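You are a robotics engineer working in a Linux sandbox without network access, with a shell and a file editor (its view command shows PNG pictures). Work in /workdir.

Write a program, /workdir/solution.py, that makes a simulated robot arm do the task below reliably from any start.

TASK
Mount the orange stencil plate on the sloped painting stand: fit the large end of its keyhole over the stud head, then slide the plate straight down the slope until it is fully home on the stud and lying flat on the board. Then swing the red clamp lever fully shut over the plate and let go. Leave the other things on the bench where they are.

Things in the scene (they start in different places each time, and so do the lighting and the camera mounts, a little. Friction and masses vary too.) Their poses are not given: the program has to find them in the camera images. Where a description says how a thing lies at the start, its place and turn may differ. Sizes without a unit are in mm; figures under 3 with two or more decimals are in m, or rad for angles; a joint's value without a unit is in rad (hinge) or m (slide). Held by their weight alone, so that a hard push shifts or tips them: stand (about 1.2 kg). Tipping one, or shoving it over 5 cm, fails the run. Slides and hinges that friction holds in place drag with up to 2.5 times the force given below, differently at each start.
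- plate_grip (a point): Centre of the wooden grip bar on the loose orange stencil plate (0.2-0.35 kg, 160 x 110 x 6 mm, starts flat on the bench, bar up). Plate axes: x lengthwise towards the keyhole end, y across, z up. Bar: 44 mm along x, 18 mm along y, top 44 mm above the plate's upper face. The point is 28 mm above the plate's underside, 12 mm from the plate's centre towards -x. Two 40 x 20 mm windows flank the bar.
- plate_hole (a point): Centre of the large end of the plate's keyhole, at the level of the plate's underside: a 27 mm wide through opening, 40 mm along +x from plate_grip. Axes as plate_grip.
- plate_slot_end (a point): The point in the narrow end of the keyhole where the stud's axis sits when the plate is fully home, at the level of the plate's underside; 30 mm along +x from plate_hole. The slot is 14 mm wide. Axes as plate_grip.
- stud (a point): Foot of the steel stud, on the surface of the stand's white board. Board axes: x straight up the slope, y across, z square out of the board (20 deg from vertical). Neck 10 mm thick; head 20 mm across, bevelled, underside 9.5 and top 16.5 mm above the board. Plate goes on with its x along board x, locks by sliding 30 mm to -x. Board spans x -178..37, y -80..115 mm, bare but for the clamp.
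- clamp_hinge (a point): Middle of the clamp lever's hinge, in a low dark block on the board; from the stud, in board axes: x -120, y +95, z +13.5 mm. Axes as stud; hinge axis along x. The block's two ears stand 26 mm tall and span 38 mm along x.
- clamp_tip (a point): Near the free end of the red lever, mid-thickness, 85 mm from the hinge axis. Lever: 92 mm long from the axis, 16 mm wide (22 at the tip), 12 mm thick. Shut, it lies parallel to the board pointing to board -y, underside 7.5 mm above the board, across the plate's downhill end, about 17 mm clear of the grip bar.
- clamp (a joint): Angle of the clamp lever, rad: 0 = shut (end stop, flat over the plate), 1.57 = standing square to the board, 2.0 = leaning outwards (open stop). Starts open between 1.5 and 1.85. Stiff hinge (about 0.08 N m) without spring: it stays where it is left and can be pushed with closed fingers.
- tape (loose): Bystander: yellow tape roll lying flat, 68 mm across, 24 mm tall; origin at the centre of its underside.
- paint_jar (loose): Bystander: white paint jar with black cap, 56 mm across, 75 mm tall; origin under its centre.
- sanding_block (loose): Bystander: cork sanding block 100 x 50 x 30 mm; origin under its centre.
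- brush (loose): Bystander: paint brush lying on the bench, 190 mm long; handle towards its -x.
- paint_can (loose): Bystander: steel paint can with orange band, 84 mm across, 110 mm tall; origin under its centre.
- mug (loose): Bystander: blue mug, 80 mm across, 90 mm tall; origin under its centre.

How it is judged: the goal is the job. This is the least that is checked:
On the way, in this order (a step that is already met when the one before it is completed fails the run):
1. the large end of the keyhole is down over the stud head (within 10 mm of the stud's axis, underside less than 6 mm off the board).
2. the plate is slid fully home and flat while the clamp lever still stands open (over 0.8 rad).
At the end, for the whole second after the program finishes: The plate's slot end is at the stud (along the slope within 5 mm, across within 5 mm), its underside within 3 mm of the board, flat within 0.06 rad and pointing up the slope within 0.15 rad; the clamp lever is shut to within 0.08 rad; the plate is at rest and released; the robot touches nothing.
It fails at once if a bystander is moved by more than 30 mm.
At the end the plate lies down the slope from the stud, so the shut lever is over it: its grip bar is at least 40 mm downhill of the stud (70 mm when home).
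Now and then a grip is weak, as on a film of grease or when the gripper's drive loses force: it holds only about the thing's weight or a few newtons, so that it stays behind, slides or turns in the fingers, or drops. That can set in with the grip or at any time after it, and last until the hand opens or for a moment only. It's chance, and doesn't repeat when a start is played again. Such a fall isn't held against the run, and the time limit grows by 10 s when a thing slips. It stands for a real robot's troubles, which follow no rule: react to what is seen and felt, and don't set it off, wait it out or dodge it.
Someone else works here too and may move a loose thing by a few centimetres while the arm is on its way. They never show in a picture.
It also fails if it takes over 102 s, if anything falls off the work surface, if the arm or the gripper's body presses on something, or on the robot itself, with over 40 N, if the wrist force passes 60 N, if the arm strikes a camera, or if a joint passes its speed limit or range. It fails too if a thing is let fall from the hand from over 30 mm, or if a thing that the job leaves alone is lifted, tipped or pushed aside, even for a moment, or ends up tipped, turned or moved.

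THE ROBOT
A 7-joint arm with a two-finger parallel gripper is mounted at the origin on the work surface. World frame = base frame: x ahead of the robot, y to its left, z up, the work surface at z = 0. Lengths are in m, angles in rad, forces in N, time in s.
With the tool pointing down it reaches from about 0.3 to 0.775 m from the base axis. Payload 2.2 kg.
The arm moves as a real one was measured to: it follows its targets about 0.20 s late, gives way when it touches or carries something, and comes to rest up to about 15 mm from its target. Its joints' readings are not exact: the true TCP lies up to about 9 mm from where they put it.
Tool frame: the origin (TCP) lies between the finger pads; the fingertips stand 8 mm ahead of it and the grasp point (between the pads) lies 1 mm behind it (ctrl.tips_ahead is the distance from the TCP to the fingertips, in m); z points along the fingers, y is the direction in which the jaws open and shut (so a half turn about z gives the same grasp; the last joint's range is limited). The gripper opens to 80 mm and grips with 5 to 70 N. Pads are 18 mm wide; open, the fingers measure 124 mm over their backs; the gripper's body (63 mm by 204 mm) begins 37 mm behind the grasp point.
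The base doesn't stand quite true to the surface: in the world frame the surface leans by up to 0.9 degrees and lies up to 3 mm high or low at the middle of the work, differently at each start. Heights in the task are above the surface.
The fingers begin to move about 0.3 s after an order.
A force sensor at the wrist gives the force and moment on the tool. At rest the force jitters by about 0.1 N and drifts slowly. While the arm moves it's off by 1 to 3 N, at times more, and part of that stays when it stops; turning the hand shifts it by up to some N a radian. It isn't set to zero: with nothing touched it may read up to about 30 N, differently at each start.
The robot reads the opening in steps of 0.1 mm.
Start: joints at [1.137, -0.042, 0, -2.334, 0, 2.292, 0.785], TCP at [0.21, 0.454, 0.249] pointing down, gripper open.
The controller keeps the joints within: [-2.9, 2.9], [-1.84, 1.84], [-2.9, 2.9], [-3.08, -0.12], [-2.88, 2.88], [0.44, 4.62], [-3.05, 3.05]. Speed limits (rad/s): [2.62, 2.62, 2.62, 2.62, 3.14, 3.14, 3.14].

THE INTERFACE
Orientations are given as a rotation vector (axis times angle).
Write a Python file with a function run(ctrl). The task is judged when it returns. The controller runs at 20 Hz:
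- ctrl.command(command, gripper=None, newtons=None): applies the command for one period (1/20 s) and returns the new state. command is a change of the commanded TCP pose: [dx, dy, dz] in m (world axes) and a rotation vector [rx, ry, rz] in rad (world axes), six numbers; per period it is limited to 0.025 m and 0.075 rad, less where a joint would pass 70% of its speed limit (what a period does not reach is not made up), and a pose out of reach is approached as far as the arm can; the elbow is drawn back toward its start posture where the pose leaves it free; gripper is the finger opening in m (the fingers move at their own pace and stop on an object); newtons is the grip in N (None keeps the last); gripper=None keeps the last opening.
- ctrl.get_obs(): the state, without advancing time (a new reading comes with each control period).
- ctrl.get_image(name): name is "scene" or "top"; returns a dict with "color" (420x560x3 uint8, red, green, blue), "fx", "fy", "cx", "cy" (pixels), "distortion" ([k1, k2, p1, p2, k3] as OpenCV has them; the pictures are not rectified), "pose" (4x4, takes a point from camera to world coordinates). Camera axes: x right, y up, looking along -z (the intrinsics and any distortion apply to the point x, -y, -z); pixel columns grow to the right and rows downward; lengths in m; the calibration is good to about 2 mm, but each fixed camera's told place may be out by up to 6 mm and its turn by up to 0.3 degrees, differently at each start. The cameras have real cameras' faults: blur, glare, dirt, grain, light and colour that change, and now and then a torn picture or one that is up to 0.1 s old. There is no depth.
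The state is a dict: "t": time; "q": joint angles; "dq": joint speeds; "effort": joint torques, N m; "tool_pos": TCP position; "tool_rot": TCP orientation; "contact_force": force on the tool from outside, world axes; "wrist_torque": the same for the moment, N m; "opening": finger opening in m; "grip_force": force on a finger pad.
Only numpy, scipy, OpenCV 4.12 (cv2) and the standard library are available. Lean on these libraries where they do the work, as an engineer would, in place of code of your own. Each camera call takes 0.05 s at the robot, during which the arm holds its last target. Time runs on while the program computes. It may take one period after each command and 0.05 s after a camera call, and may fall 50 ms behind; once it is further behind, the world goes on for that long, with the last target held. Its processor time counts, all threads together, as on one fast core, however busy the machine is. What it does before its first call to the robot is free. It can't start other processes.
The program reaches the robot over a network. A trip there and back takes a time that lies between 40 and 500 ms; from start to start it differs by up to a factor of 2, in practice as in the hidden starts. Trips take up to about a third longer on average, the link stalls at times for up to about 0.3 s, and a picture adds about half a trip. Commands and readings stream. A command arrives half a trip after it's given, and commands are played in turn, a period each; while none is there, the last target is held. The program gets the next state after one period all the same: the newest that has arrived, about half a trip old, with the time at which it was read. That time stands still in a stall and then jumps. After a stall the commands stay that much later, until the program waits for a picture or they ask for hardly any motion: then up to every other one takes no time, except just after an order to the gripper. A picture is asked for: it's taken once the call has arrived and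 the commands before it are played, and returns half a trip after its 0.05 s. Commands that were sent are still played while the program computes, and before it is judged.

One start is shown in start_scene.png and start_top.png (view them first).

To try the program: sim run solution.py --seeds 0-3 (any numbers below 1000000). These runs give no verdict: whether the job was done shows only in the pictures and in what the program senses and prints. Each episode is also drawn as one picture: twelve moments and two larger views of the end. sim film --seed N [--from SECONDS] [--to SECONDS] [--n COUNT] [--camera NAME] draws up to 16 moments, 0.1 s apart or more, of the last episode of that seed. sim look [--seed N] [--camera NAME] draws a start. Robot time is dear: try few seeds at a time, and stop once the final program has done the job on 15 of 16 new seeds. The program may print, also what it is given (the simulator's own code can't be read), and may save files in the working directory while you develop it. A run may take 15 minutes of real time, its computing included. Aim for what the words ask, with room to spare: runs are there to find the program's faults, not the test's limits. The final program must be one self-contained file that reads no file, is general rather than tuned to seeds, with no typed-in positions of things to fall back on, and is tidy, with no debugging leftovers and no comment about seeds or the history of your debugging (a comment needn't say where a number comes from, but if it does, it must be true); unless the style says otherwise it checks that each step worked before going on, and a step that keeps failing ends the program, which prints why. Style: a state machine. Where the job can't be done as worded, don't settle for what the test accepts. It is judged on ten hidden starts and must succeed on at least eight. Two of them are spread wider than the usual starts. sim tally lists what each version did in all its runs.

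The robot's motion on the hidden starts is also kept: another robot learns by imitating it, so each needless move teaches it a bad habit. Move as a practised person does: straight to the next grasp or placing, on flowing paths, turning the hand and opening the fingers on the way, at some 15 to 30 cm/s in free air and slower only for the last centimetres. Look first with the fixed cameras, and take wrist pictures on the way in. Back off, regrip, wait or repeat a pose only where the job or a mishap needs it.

View /workdir/start_scene.png

View /workdir/start_top.png

```bash
cd /workdir; ls -la; sim --help; nproc; python3 -V; which python
```

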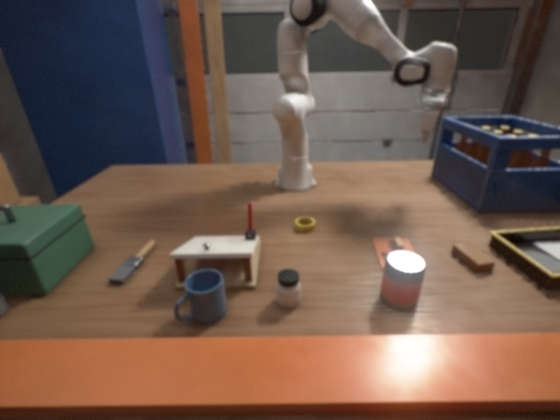

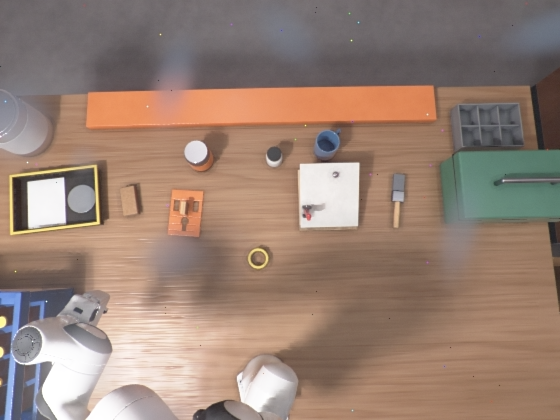

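```text
total 540
drwxr-xr-x  3 agent agent   4096 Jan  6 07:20 .
drwxr-xr-x 23 root  root    4096 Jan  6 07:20 ..
drwxr-xr-x  2 agent agent   4096 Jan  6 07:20 pics
-rw-r--r--  1 agent agent 276646 Jan  1  1970 start_scene.png
-rw-r--r--  1 agent agent 261941 Jan  1  1970 start_top.png
usage: sim [-h] {run,look,film,tally} ...

positional arguments:
  {run,look,film,tally}

options:
  -h, --help            show this help message and exit
4
Python 3.13.15
/bin/python
```

```bash
cd /workdir; for c in run look film tally; do sim $c --help; done; ls -la pics; python -c "import cv2,scipy,numpy;print(cv2.__version__,scipy.__version__,numpy.__version__)"; pip list 2>/dev/null | head -40
```

```text
usage: sim run [-h] [--seeds SEEDS] [--film] program

positional arguments:
  program

options:
  -h, --help     show this help message and exit
  --seeds SEEDS
  --film
usage: sim look [-h] [--seed SEED] [--camera CAMERA]

options:
  -h, --help       show this help message and exit
  --seed SEED
  --camera CAMERA
usage: sim film [-h] [--seed SEED] [--from START] [--to STOP] [--n N]
                [--camera CAMERA]

options:
  -h, --help       show this help message and exit
  --seed SEED
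  --from START
  --to STOP
  --n N
  --camera CAMERA
usage: sim tally [-h] [program]

positional arguments:
  program

options:
  -h, --help  show this help message and exit
total 8
drwxr-xr-x 2 agent agent 4096 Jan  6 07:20 .
drwxr-xr-x 3 agent agent 4096 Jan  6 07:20 ..
4.12.0 1.16.1 2.3.5
```

```bash
cd /workdir; mkdir -p dev data; cat > dev/grab.py <<'E'
import pickle, time, os, numpy as np
def run(ctrl):
    o=ctrl.get_obs(); print(o); print([a for a in dir(ctrl) if not a.startswith('_')], ctrl.tips_ahead)
    d={'obs':o,'top':[],'scene':[]}
    for i in range(4):
        for n in ('top','scene'):
            d[n].append(ctrl.get_image(n)); print(n, ctrl.get_obs()['t'])
    for n in ('top','scene'):
        print({k:v for k,v in d[n][0].items() if k!='color'})
    pickle.dump(d,open('/workdir/data/g_%d.pkl'%(time.time()*1000),'wb'))
E
time sim run dev/grab.py --seeds 0-1; ls data pics; sim look --seed 2; sim look --seed 2 --camera top
```

```text
seed 0: ran (4.43 s)
  peaks (forces smoothed over 0.04 s; joint_speed as a share of its limit): {'wrist_N': 0.04, 'joint_speed': 0.0}
  printed:
    {'t': 0.0, 'q': array([ 1.13689781e+00, -4.22655923e-02,  1.03999901e-04, -2.33387380e+00,
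           -2.22688272e-07,  2.29229574e+00,  7.85403878e-01]), 'dq': array([-3.00252351e-03, -9.57324794e-04, -2.40186605e-03, -7.24437694e-05,
            1.24378860e-03,  3.96057503e-03,  5.69041282e-04]), 'effort': array([-1.10126269e-01, -2.67900079e+01, -1.40562411e-01,  2.05493351e+01,
            4.67256833e-01,  2.21810682e+00,  7.55610310e-03]), 'tool_pos': array([0.21022477, 0.45383085, 0.24960599]), 'tool_rot': array([-2.64714533e+00, -1.69113090e+00, -9.13854208e-04]), 'contact_force': array([  5.13304406,   9.81301   , -16.43342939]), 'wrist_torque': array([ 0.23709171, -0.30890674, -0.11197058]), 'grip_force': 0.0, 'opening': 0.08046}
    ['MotionError', 'command', 'get_image', 'get_obs', 'tips_ahead'] 0.008
    top 0.2667
    scene 0.6417
    top 1.0417
    scene 1.4333
    top 1.8167
    scene 2.2333
    top 2.6083
    scene 3.025
    {'fx': 378.28875, 'fy': 377.825, 'cx': 278.3625, 'cy': 211.3725, 'distortion': array([-5.351e-02,  6.217e-02,  3.000e-05,  8.800e-04, -2.040e-02]), 'pose': array([[-0.00730255,  0.9845084 , -0.17518528,  0.33596516],
           [-0.99995071, -0.00836794, -0.00534359, -0.05261402],
           [-0.00672675,  0.17513762,  0.98452098,  1.28726716],
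           [ 0.        ,  0.        ,  0.        ,  1.        ]])}
    {'fx': 305.6666666666667, 'fy': 305.6666666666667, 'cx': 282.9066666666667, 'cy': 213.0, 'distortion': array([0., 0., 0., 0., 0.]), 'pose': array([[ 2.80556651e-02, -4.99110051e-01,  8.66084313e-01,
             1.25286097e+00],
           [ 9.99496364e-01,  1.15361249e-03, -3.17125657e-02,
            -5.79845277e-02],
           [ 1.48289346e-02,  8.66537839e-01,  4.98891047e-01,
             5.18377892e-01],
           [ 0.00000000e+00,  0.00000000e+00,  0.00000000e+00,
             1.00000000e+00]])}
seed 1: ran (4.32 s)
  peaks (forces smoothed over 0.04 s; joint_speed as a share of its limit): {'wrist_N': 0.03, 'joint_speed': 0.0}
  printed:
    {'t': 0.0, 'q': array([ 1.13690038e+00, -4.22570680e-02,  1.00698561e-04, -2.33387182e+00,
            8.18219061e-07,  2.29230167e+00,  7.85399121e-01]), 'dq': array([-0.00259618,  0.00049581,  0.00320332,  0.00286978,  0.00165936,
            0.0020244 ,  0.00147722]), 'effort': array([-3.16808696e-01, -2.64781099e+01, -3.46932268e-01,  2.07049458e+01,
            4.84519681e-01,  2.24646920e+00,  7.06458753e-03]), 'tool_pos': array([0.21022555, 0.45383196, 0.2496031 ]), 'tool_rot': array([-2.64714213e+00, -1.69113509e+00, -9.12257809e-04]), 'contact_force': array([ 1.4467598 , -9.39260366, -4.23859581]), 'wrist_torque': array([-0.10205688,  0.03123386, -0.11772203]), 'grip_force': 0.0, 'opening': 0.08046}
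    ['MotionError', 'command', 'get_image', 'get_obs', 'tips_ahead'] 0.008
    top 0.2583
    scene 0.6167
    top 1.0083
    scene 1.3917
    top 1.7417
    scene 2.15
    top 2.5417
    scene 2.9167
    {'fx': 378.28875, 'fy': 377.825, 'cx': 278.3625, 'cy': 211.3725, 'distortion': array([-5.351e-02,  6.217e-02,  3.000e-05,  8.800e-04, -2.040e-02]), 'pose': array([[-1.99039419e-02,  9.85050496e-01, -1.71112110e-01,
             3.34365330e-01],
           [-9.99795636e-01, -2.02158490e-02, -8.04025284e-05,
            -3.02191462e-02],
           [-3.53837714e-03,  1.71075541e-01,  9.85251561e-01,
             1.30821088e+00],
           [ 0.00000000e+00,  0.00000000e+00,  0.00000000e+00,
             1.00000000e+00]])}
    {'fx': 305.6666666666667, 'fy': 305.6666666666667, 'cx': 282.9066666666667, 'cy': 213.0, 'distortion': array([0., 0., 0., 0., 0.]), 'pose': array([[ 0.06937214, -0.45619839,  0.88716996,  1.26138411],
           [ 0.99756621,  0.02547309, -0.06490585, -0.07468109],
           [ 0.00701099,  0.88951344,  0.45685522,  0.46864871],
           [ 0.        ,  0.        ,  0.        ,  1.        ]])}
2 run
data:
g_1799220073951.pkl
g_1799220074205.pkl

pics:
picture: /workdir/pics/look_1.png
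picture: /workdir/pics/look_2.png

real	0m8.954s
user	0m0.035s
sys	0m0.007s
```

```bash
cd /workdir; sim run dev/grab.py --seeds 2-13 | grep -E "^seed|top [0-9]" | awk 'NR%5==1||NR%5==0' | paste - -; ls data pics; python - <<'E'
import cv2
for f in ['look_1','look_2']: print(cv2.imread('/workdir/pics/%s.png'%f).shape)
E
```

View /workdir/pics/look_1.png

```text
seed 2: ran (4.88 s)	    top 3.0167
seed 3: ran (4.34 s)	    top 2.5583
seed 4: ran (4.01 s)	    top 2.3
seed 5: ran (5.65 s)	    top 3.675
seed 6: ran (4.43 s)	    top 2.6167
seed 7: ran (5.05 s)	    top 3.15
seed 8: ran (4.28 s)	    top 2.5333
seed 9: ran (4.43 s)	    top 2.625
seed 10: ran (3.88 s)	    top 2.1917
seed 11: ran (5.03 s)	    top 3.125
seed 12: ran (5.16 s)	    top 3.2083
seed 13: ran (4.38 s)	    top 2.5833
data:
g_1799220073951.pkl
g_1799220074205.pkl
g_1799220095399.pkl
g_1799220095708.pkl
g_1799220095787.pkl
g_1799220097328.pkl
g_1799220105061.pkl
g_1799220106247.pkl
g_1799220106555.pkl
g_1799220108119.pkl
g_1799220114897.pkl
g_1799220116228.pkl
g_1799220117507.pkl
g_1799220118052.pkl

pics:
look_1.png
look_2.png
(420, 560, 3)
(420, 560, 3)
```

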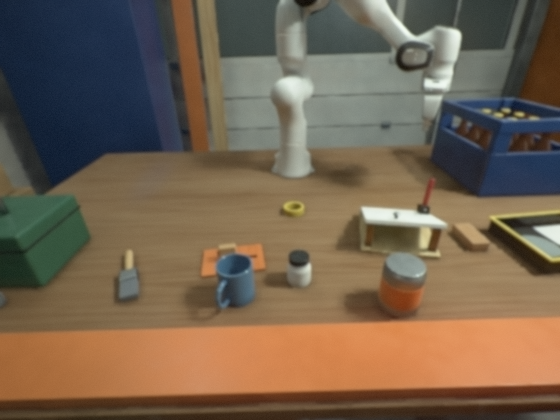

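```bash
cd /workdir; cat > dev/mont.py <<'E'
import pickle,glob,cv2,numpy as np
fs=sorted(glob.glob('data/g_*.pkl'))
T=[];S=[]
for i,f in enumerate(fs):
    d=pickle.load(open(f,'rb'))
    t=cv2.resize(d['top'][0]['color'][110:300,110:430,::-1],None,fx=2,fy=2,interpolation=cv2.INTER_CUBIC); cv2.putText(t,str(i),(5,25),0,1,(0,255,0),2);T.append(t)
    t=cv2.resize(d['scene'][0]['color'][170:330,130:490,::-1],None,fx=1.8,fy=1.8,interpolation=cv2.INTER_CUBIC); cv2.putText(t,str(i),(5,25),0,1,(0,255,0),2);S.append(t)
for L,n in((T,'T'),(S,'S')):
    L.append(L[0]*0)
    cv2.imwrite('dev/m%s.png'%n,np.vstack([np.hstack(L[i:i+3]) for i in range(0,15,3)]))
E
python dev/mont.py
```

View /workdir/dev/mT.png

View /workdir/dev/mS.png

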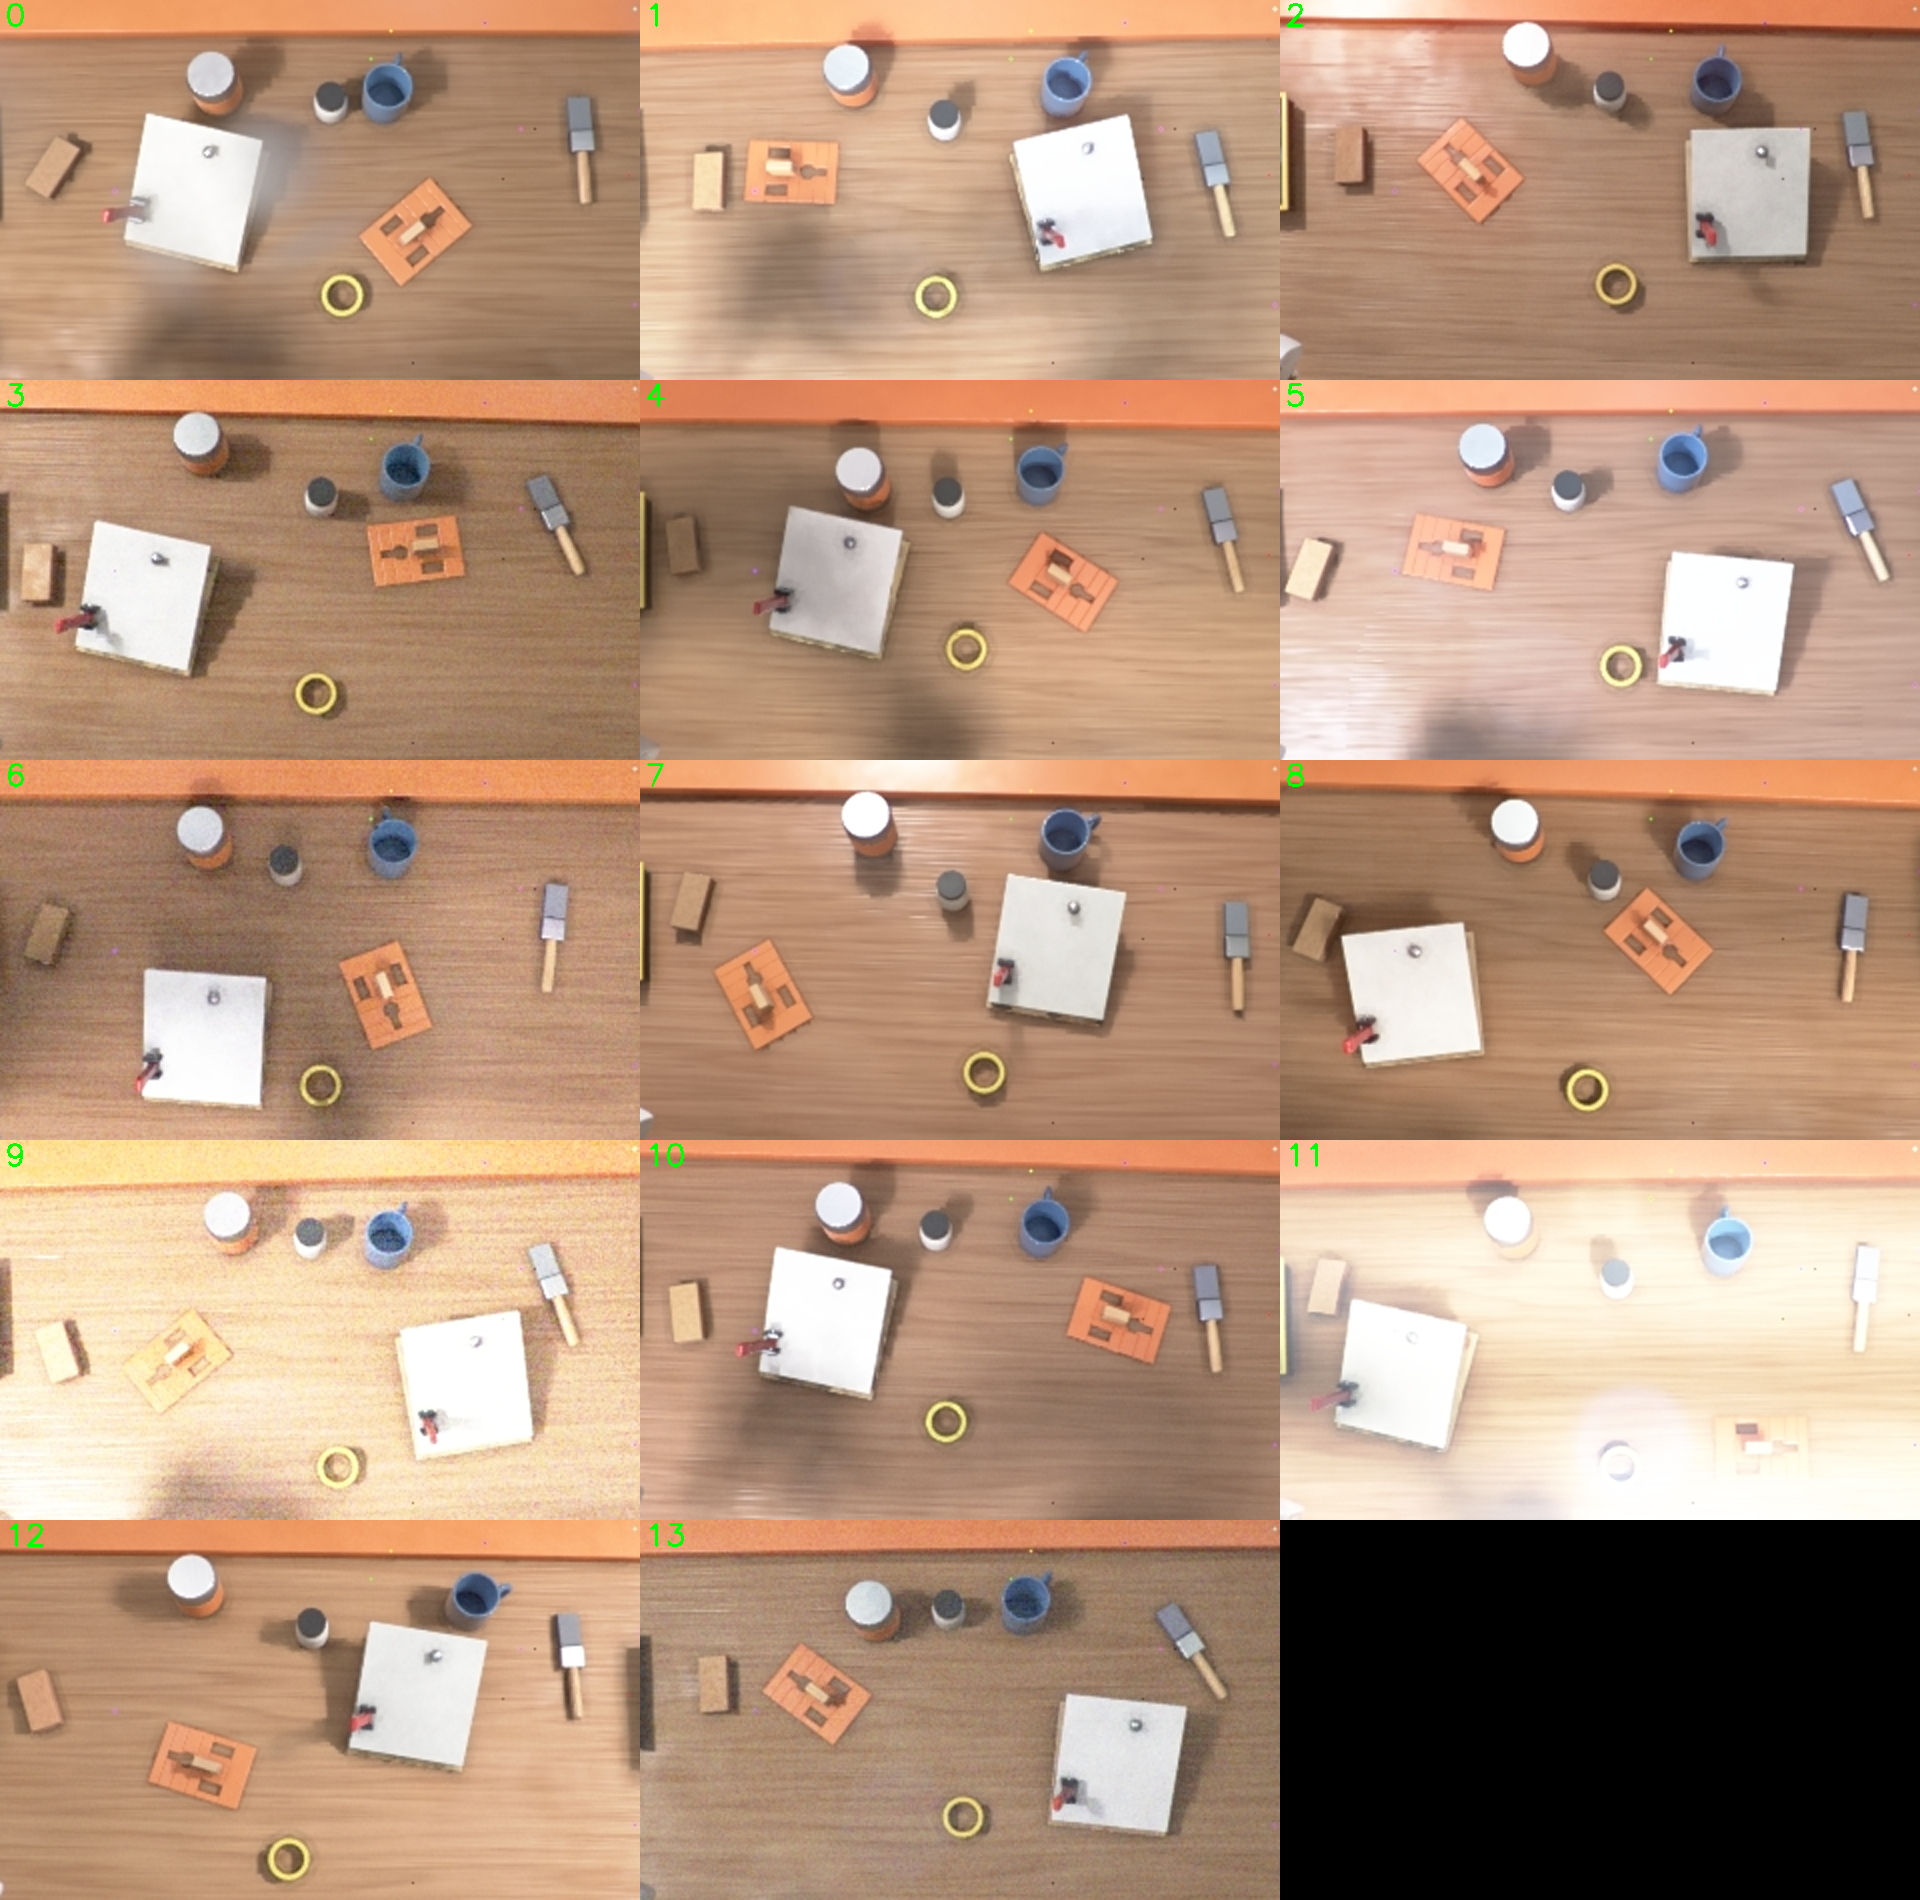

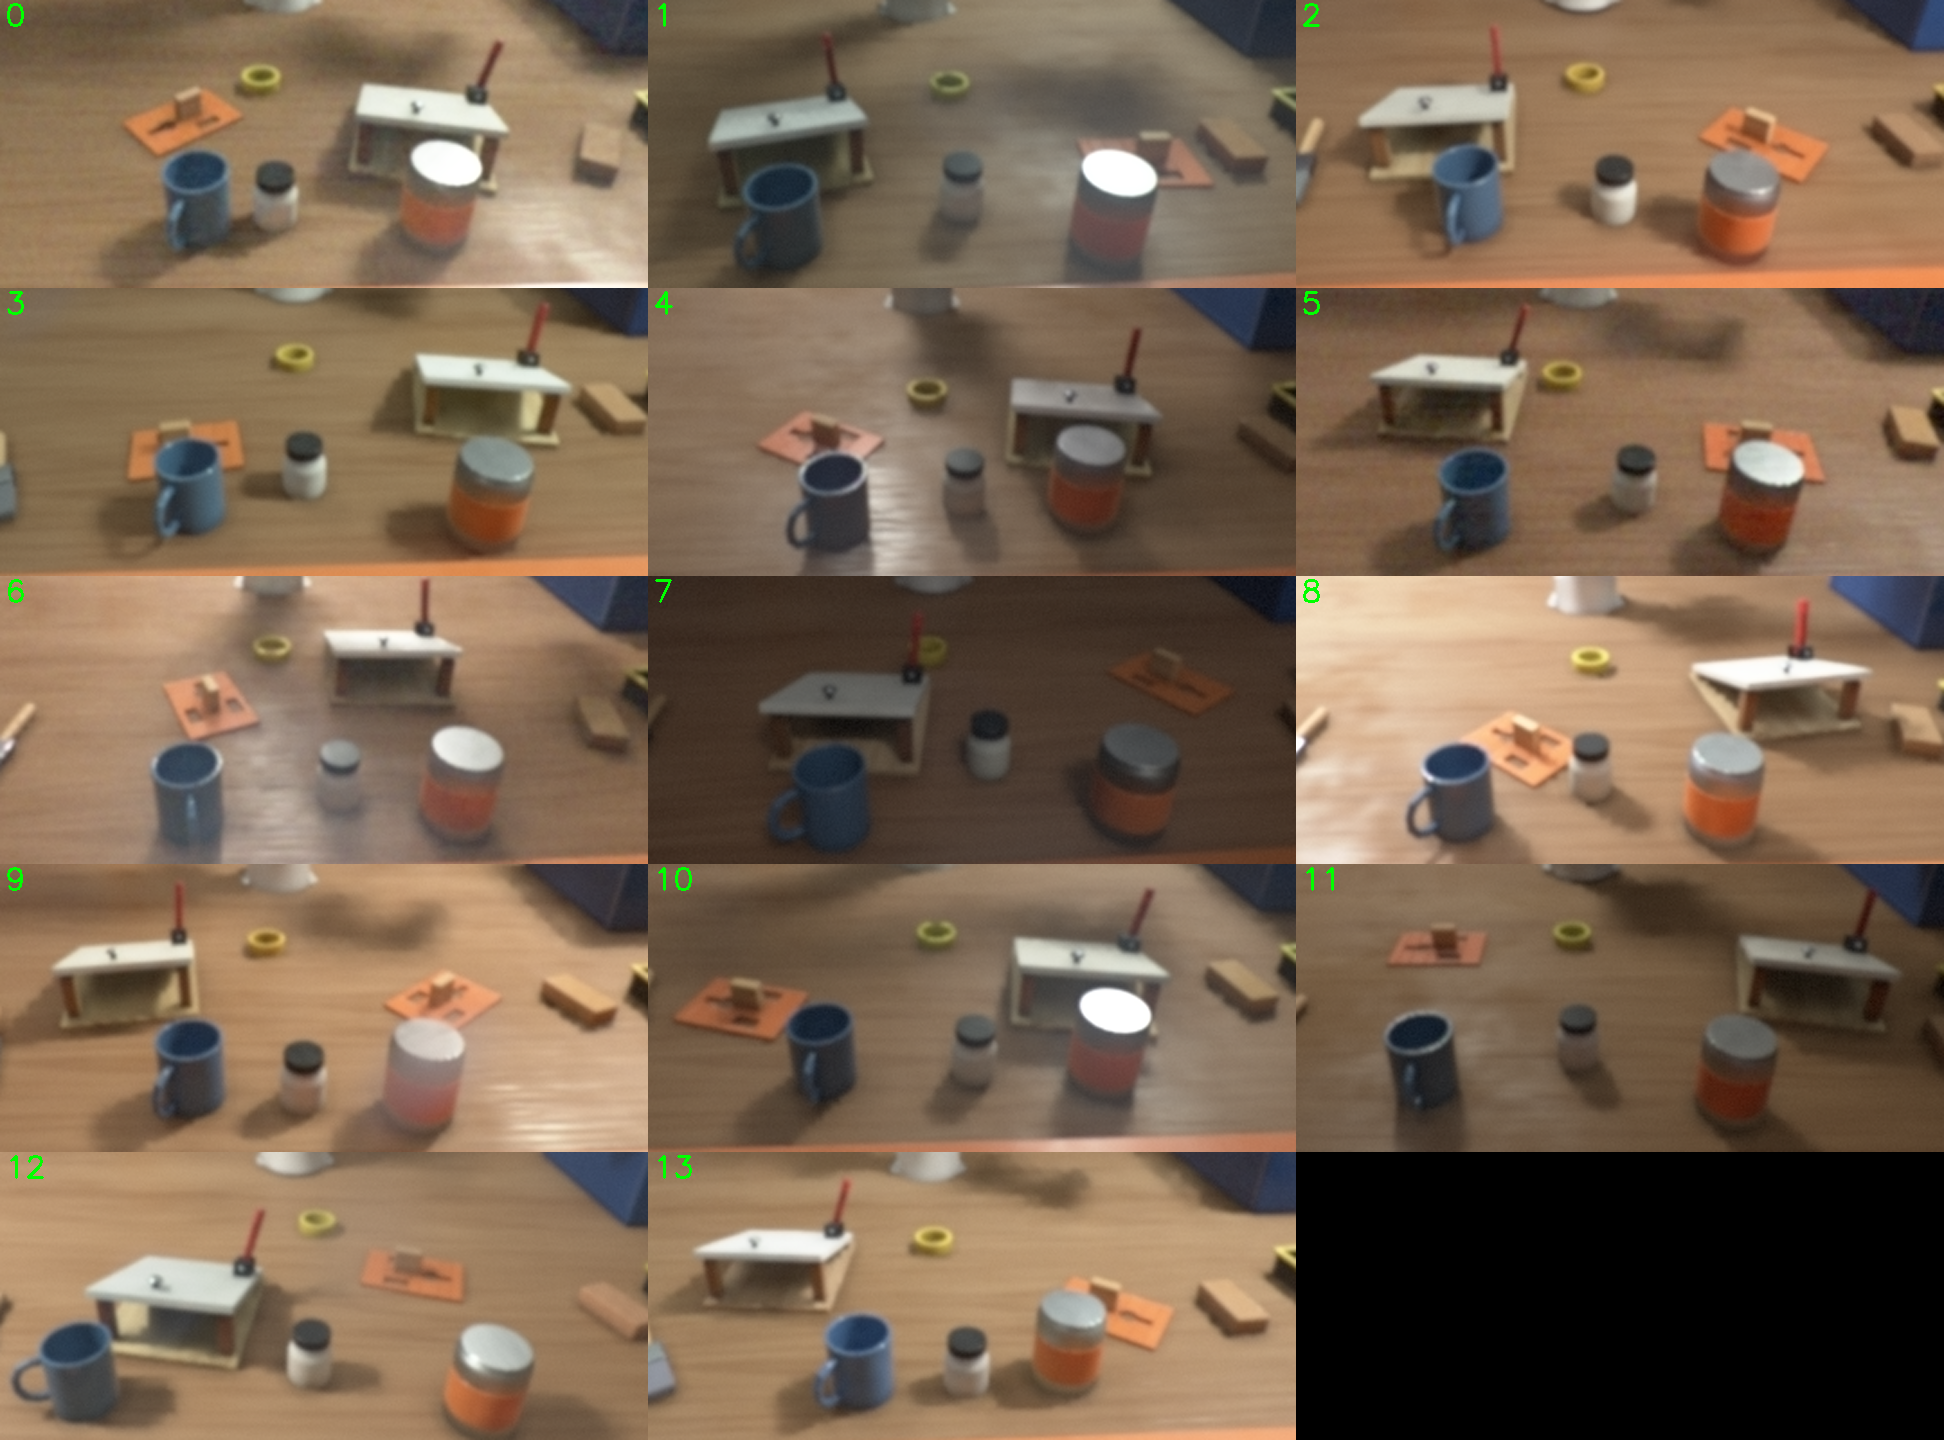

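```bash
cd /workdir; cat > dev/rect.py <<'E'
import pickle,glob,cv2,numpy as np
fs=sorted(glob.glob('data/g_*.pkl'))
def proj(im,P):
    T=im['pose'];c=(P-T[:3,3])@T[:3,:3]
    x=c[...,0]/-c[...,2];y=c[...,1]/c[...,2]
    k1,k2,p1,p2,k3=im['distortion'];r=x*x+y*y;g=1+r*(k1+r*(k2+r*k3))
    return np.stack([im['fx']*(x*g+2*p1*x*y+p2*(r+2*x*x))+im['cx'],im['fy']*(y*g+p1*(r+2*y*y)+2*p2*x*y)+im['cy']],-1)
if __name__=='__main__':
  out=[]
  for i in (3,7,10,11):
    d=pickle.load(open(fs[i],'rb'))
    im=d['top'][0];col=np.mean([k['color'] for k in d['top']],0).astype(np.uint8)
    X,Y=np.meshgrid(np.arange(.8,.3,-.001),np.arange(.45,-.45,-.001),indexing='ij')
    uv=proj(im,np.stack([X,Y,X*0+.006],-1)).astype(np.float32)
    out.append(cv2.remap(col,uv,None,cv2.INTER_CUBIC)[...,::-1])
    print([k['color'].mean((0,1)).round() for k in d['top']])
  cv2.imwrite('dev/r.png',np.vstack([np.hstack(out[:2]),np.hstack(out[2:])]))
  d=pickle.load(open(fs[2],'rb'))
  a=np.mean([k['color'] for k in d['top']],0).astype(np.uint8)[160:250,170:390,::-1]
  b=np.mean([k['color'] for k in d['scene']],0).astype(np.uint8)[180:280,150:370,::-1]
  cv2.imwrite('dev/z.png',cv2.resize(np.vstack([a,b]),None,fx=7,fy=7,interpolation=cv2.INTER_CUBIC))
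E
python dev/rect.py
```

View /workdir/dev/r.png

View /workdir/dev/z.png

```text
[array([151., 129., 110.]), array([151., 129., 111.]), array([152., 129., 111.]), array([150., 128., 110.])]
[array([157., 132., 115.]), array([156., 132., 115.]), array([157., 132., 115.]), array([157., 132., 115.])]
[array([161., 137., 124.]), array([160., 137., 123.]), array([161., 137., 123.]), array([161., 137., 124.])]
[array([230., 215., 203.]), array([228., 216., 205.]), array([228., 212., 200.]), array([225., 209., 198.])]
```

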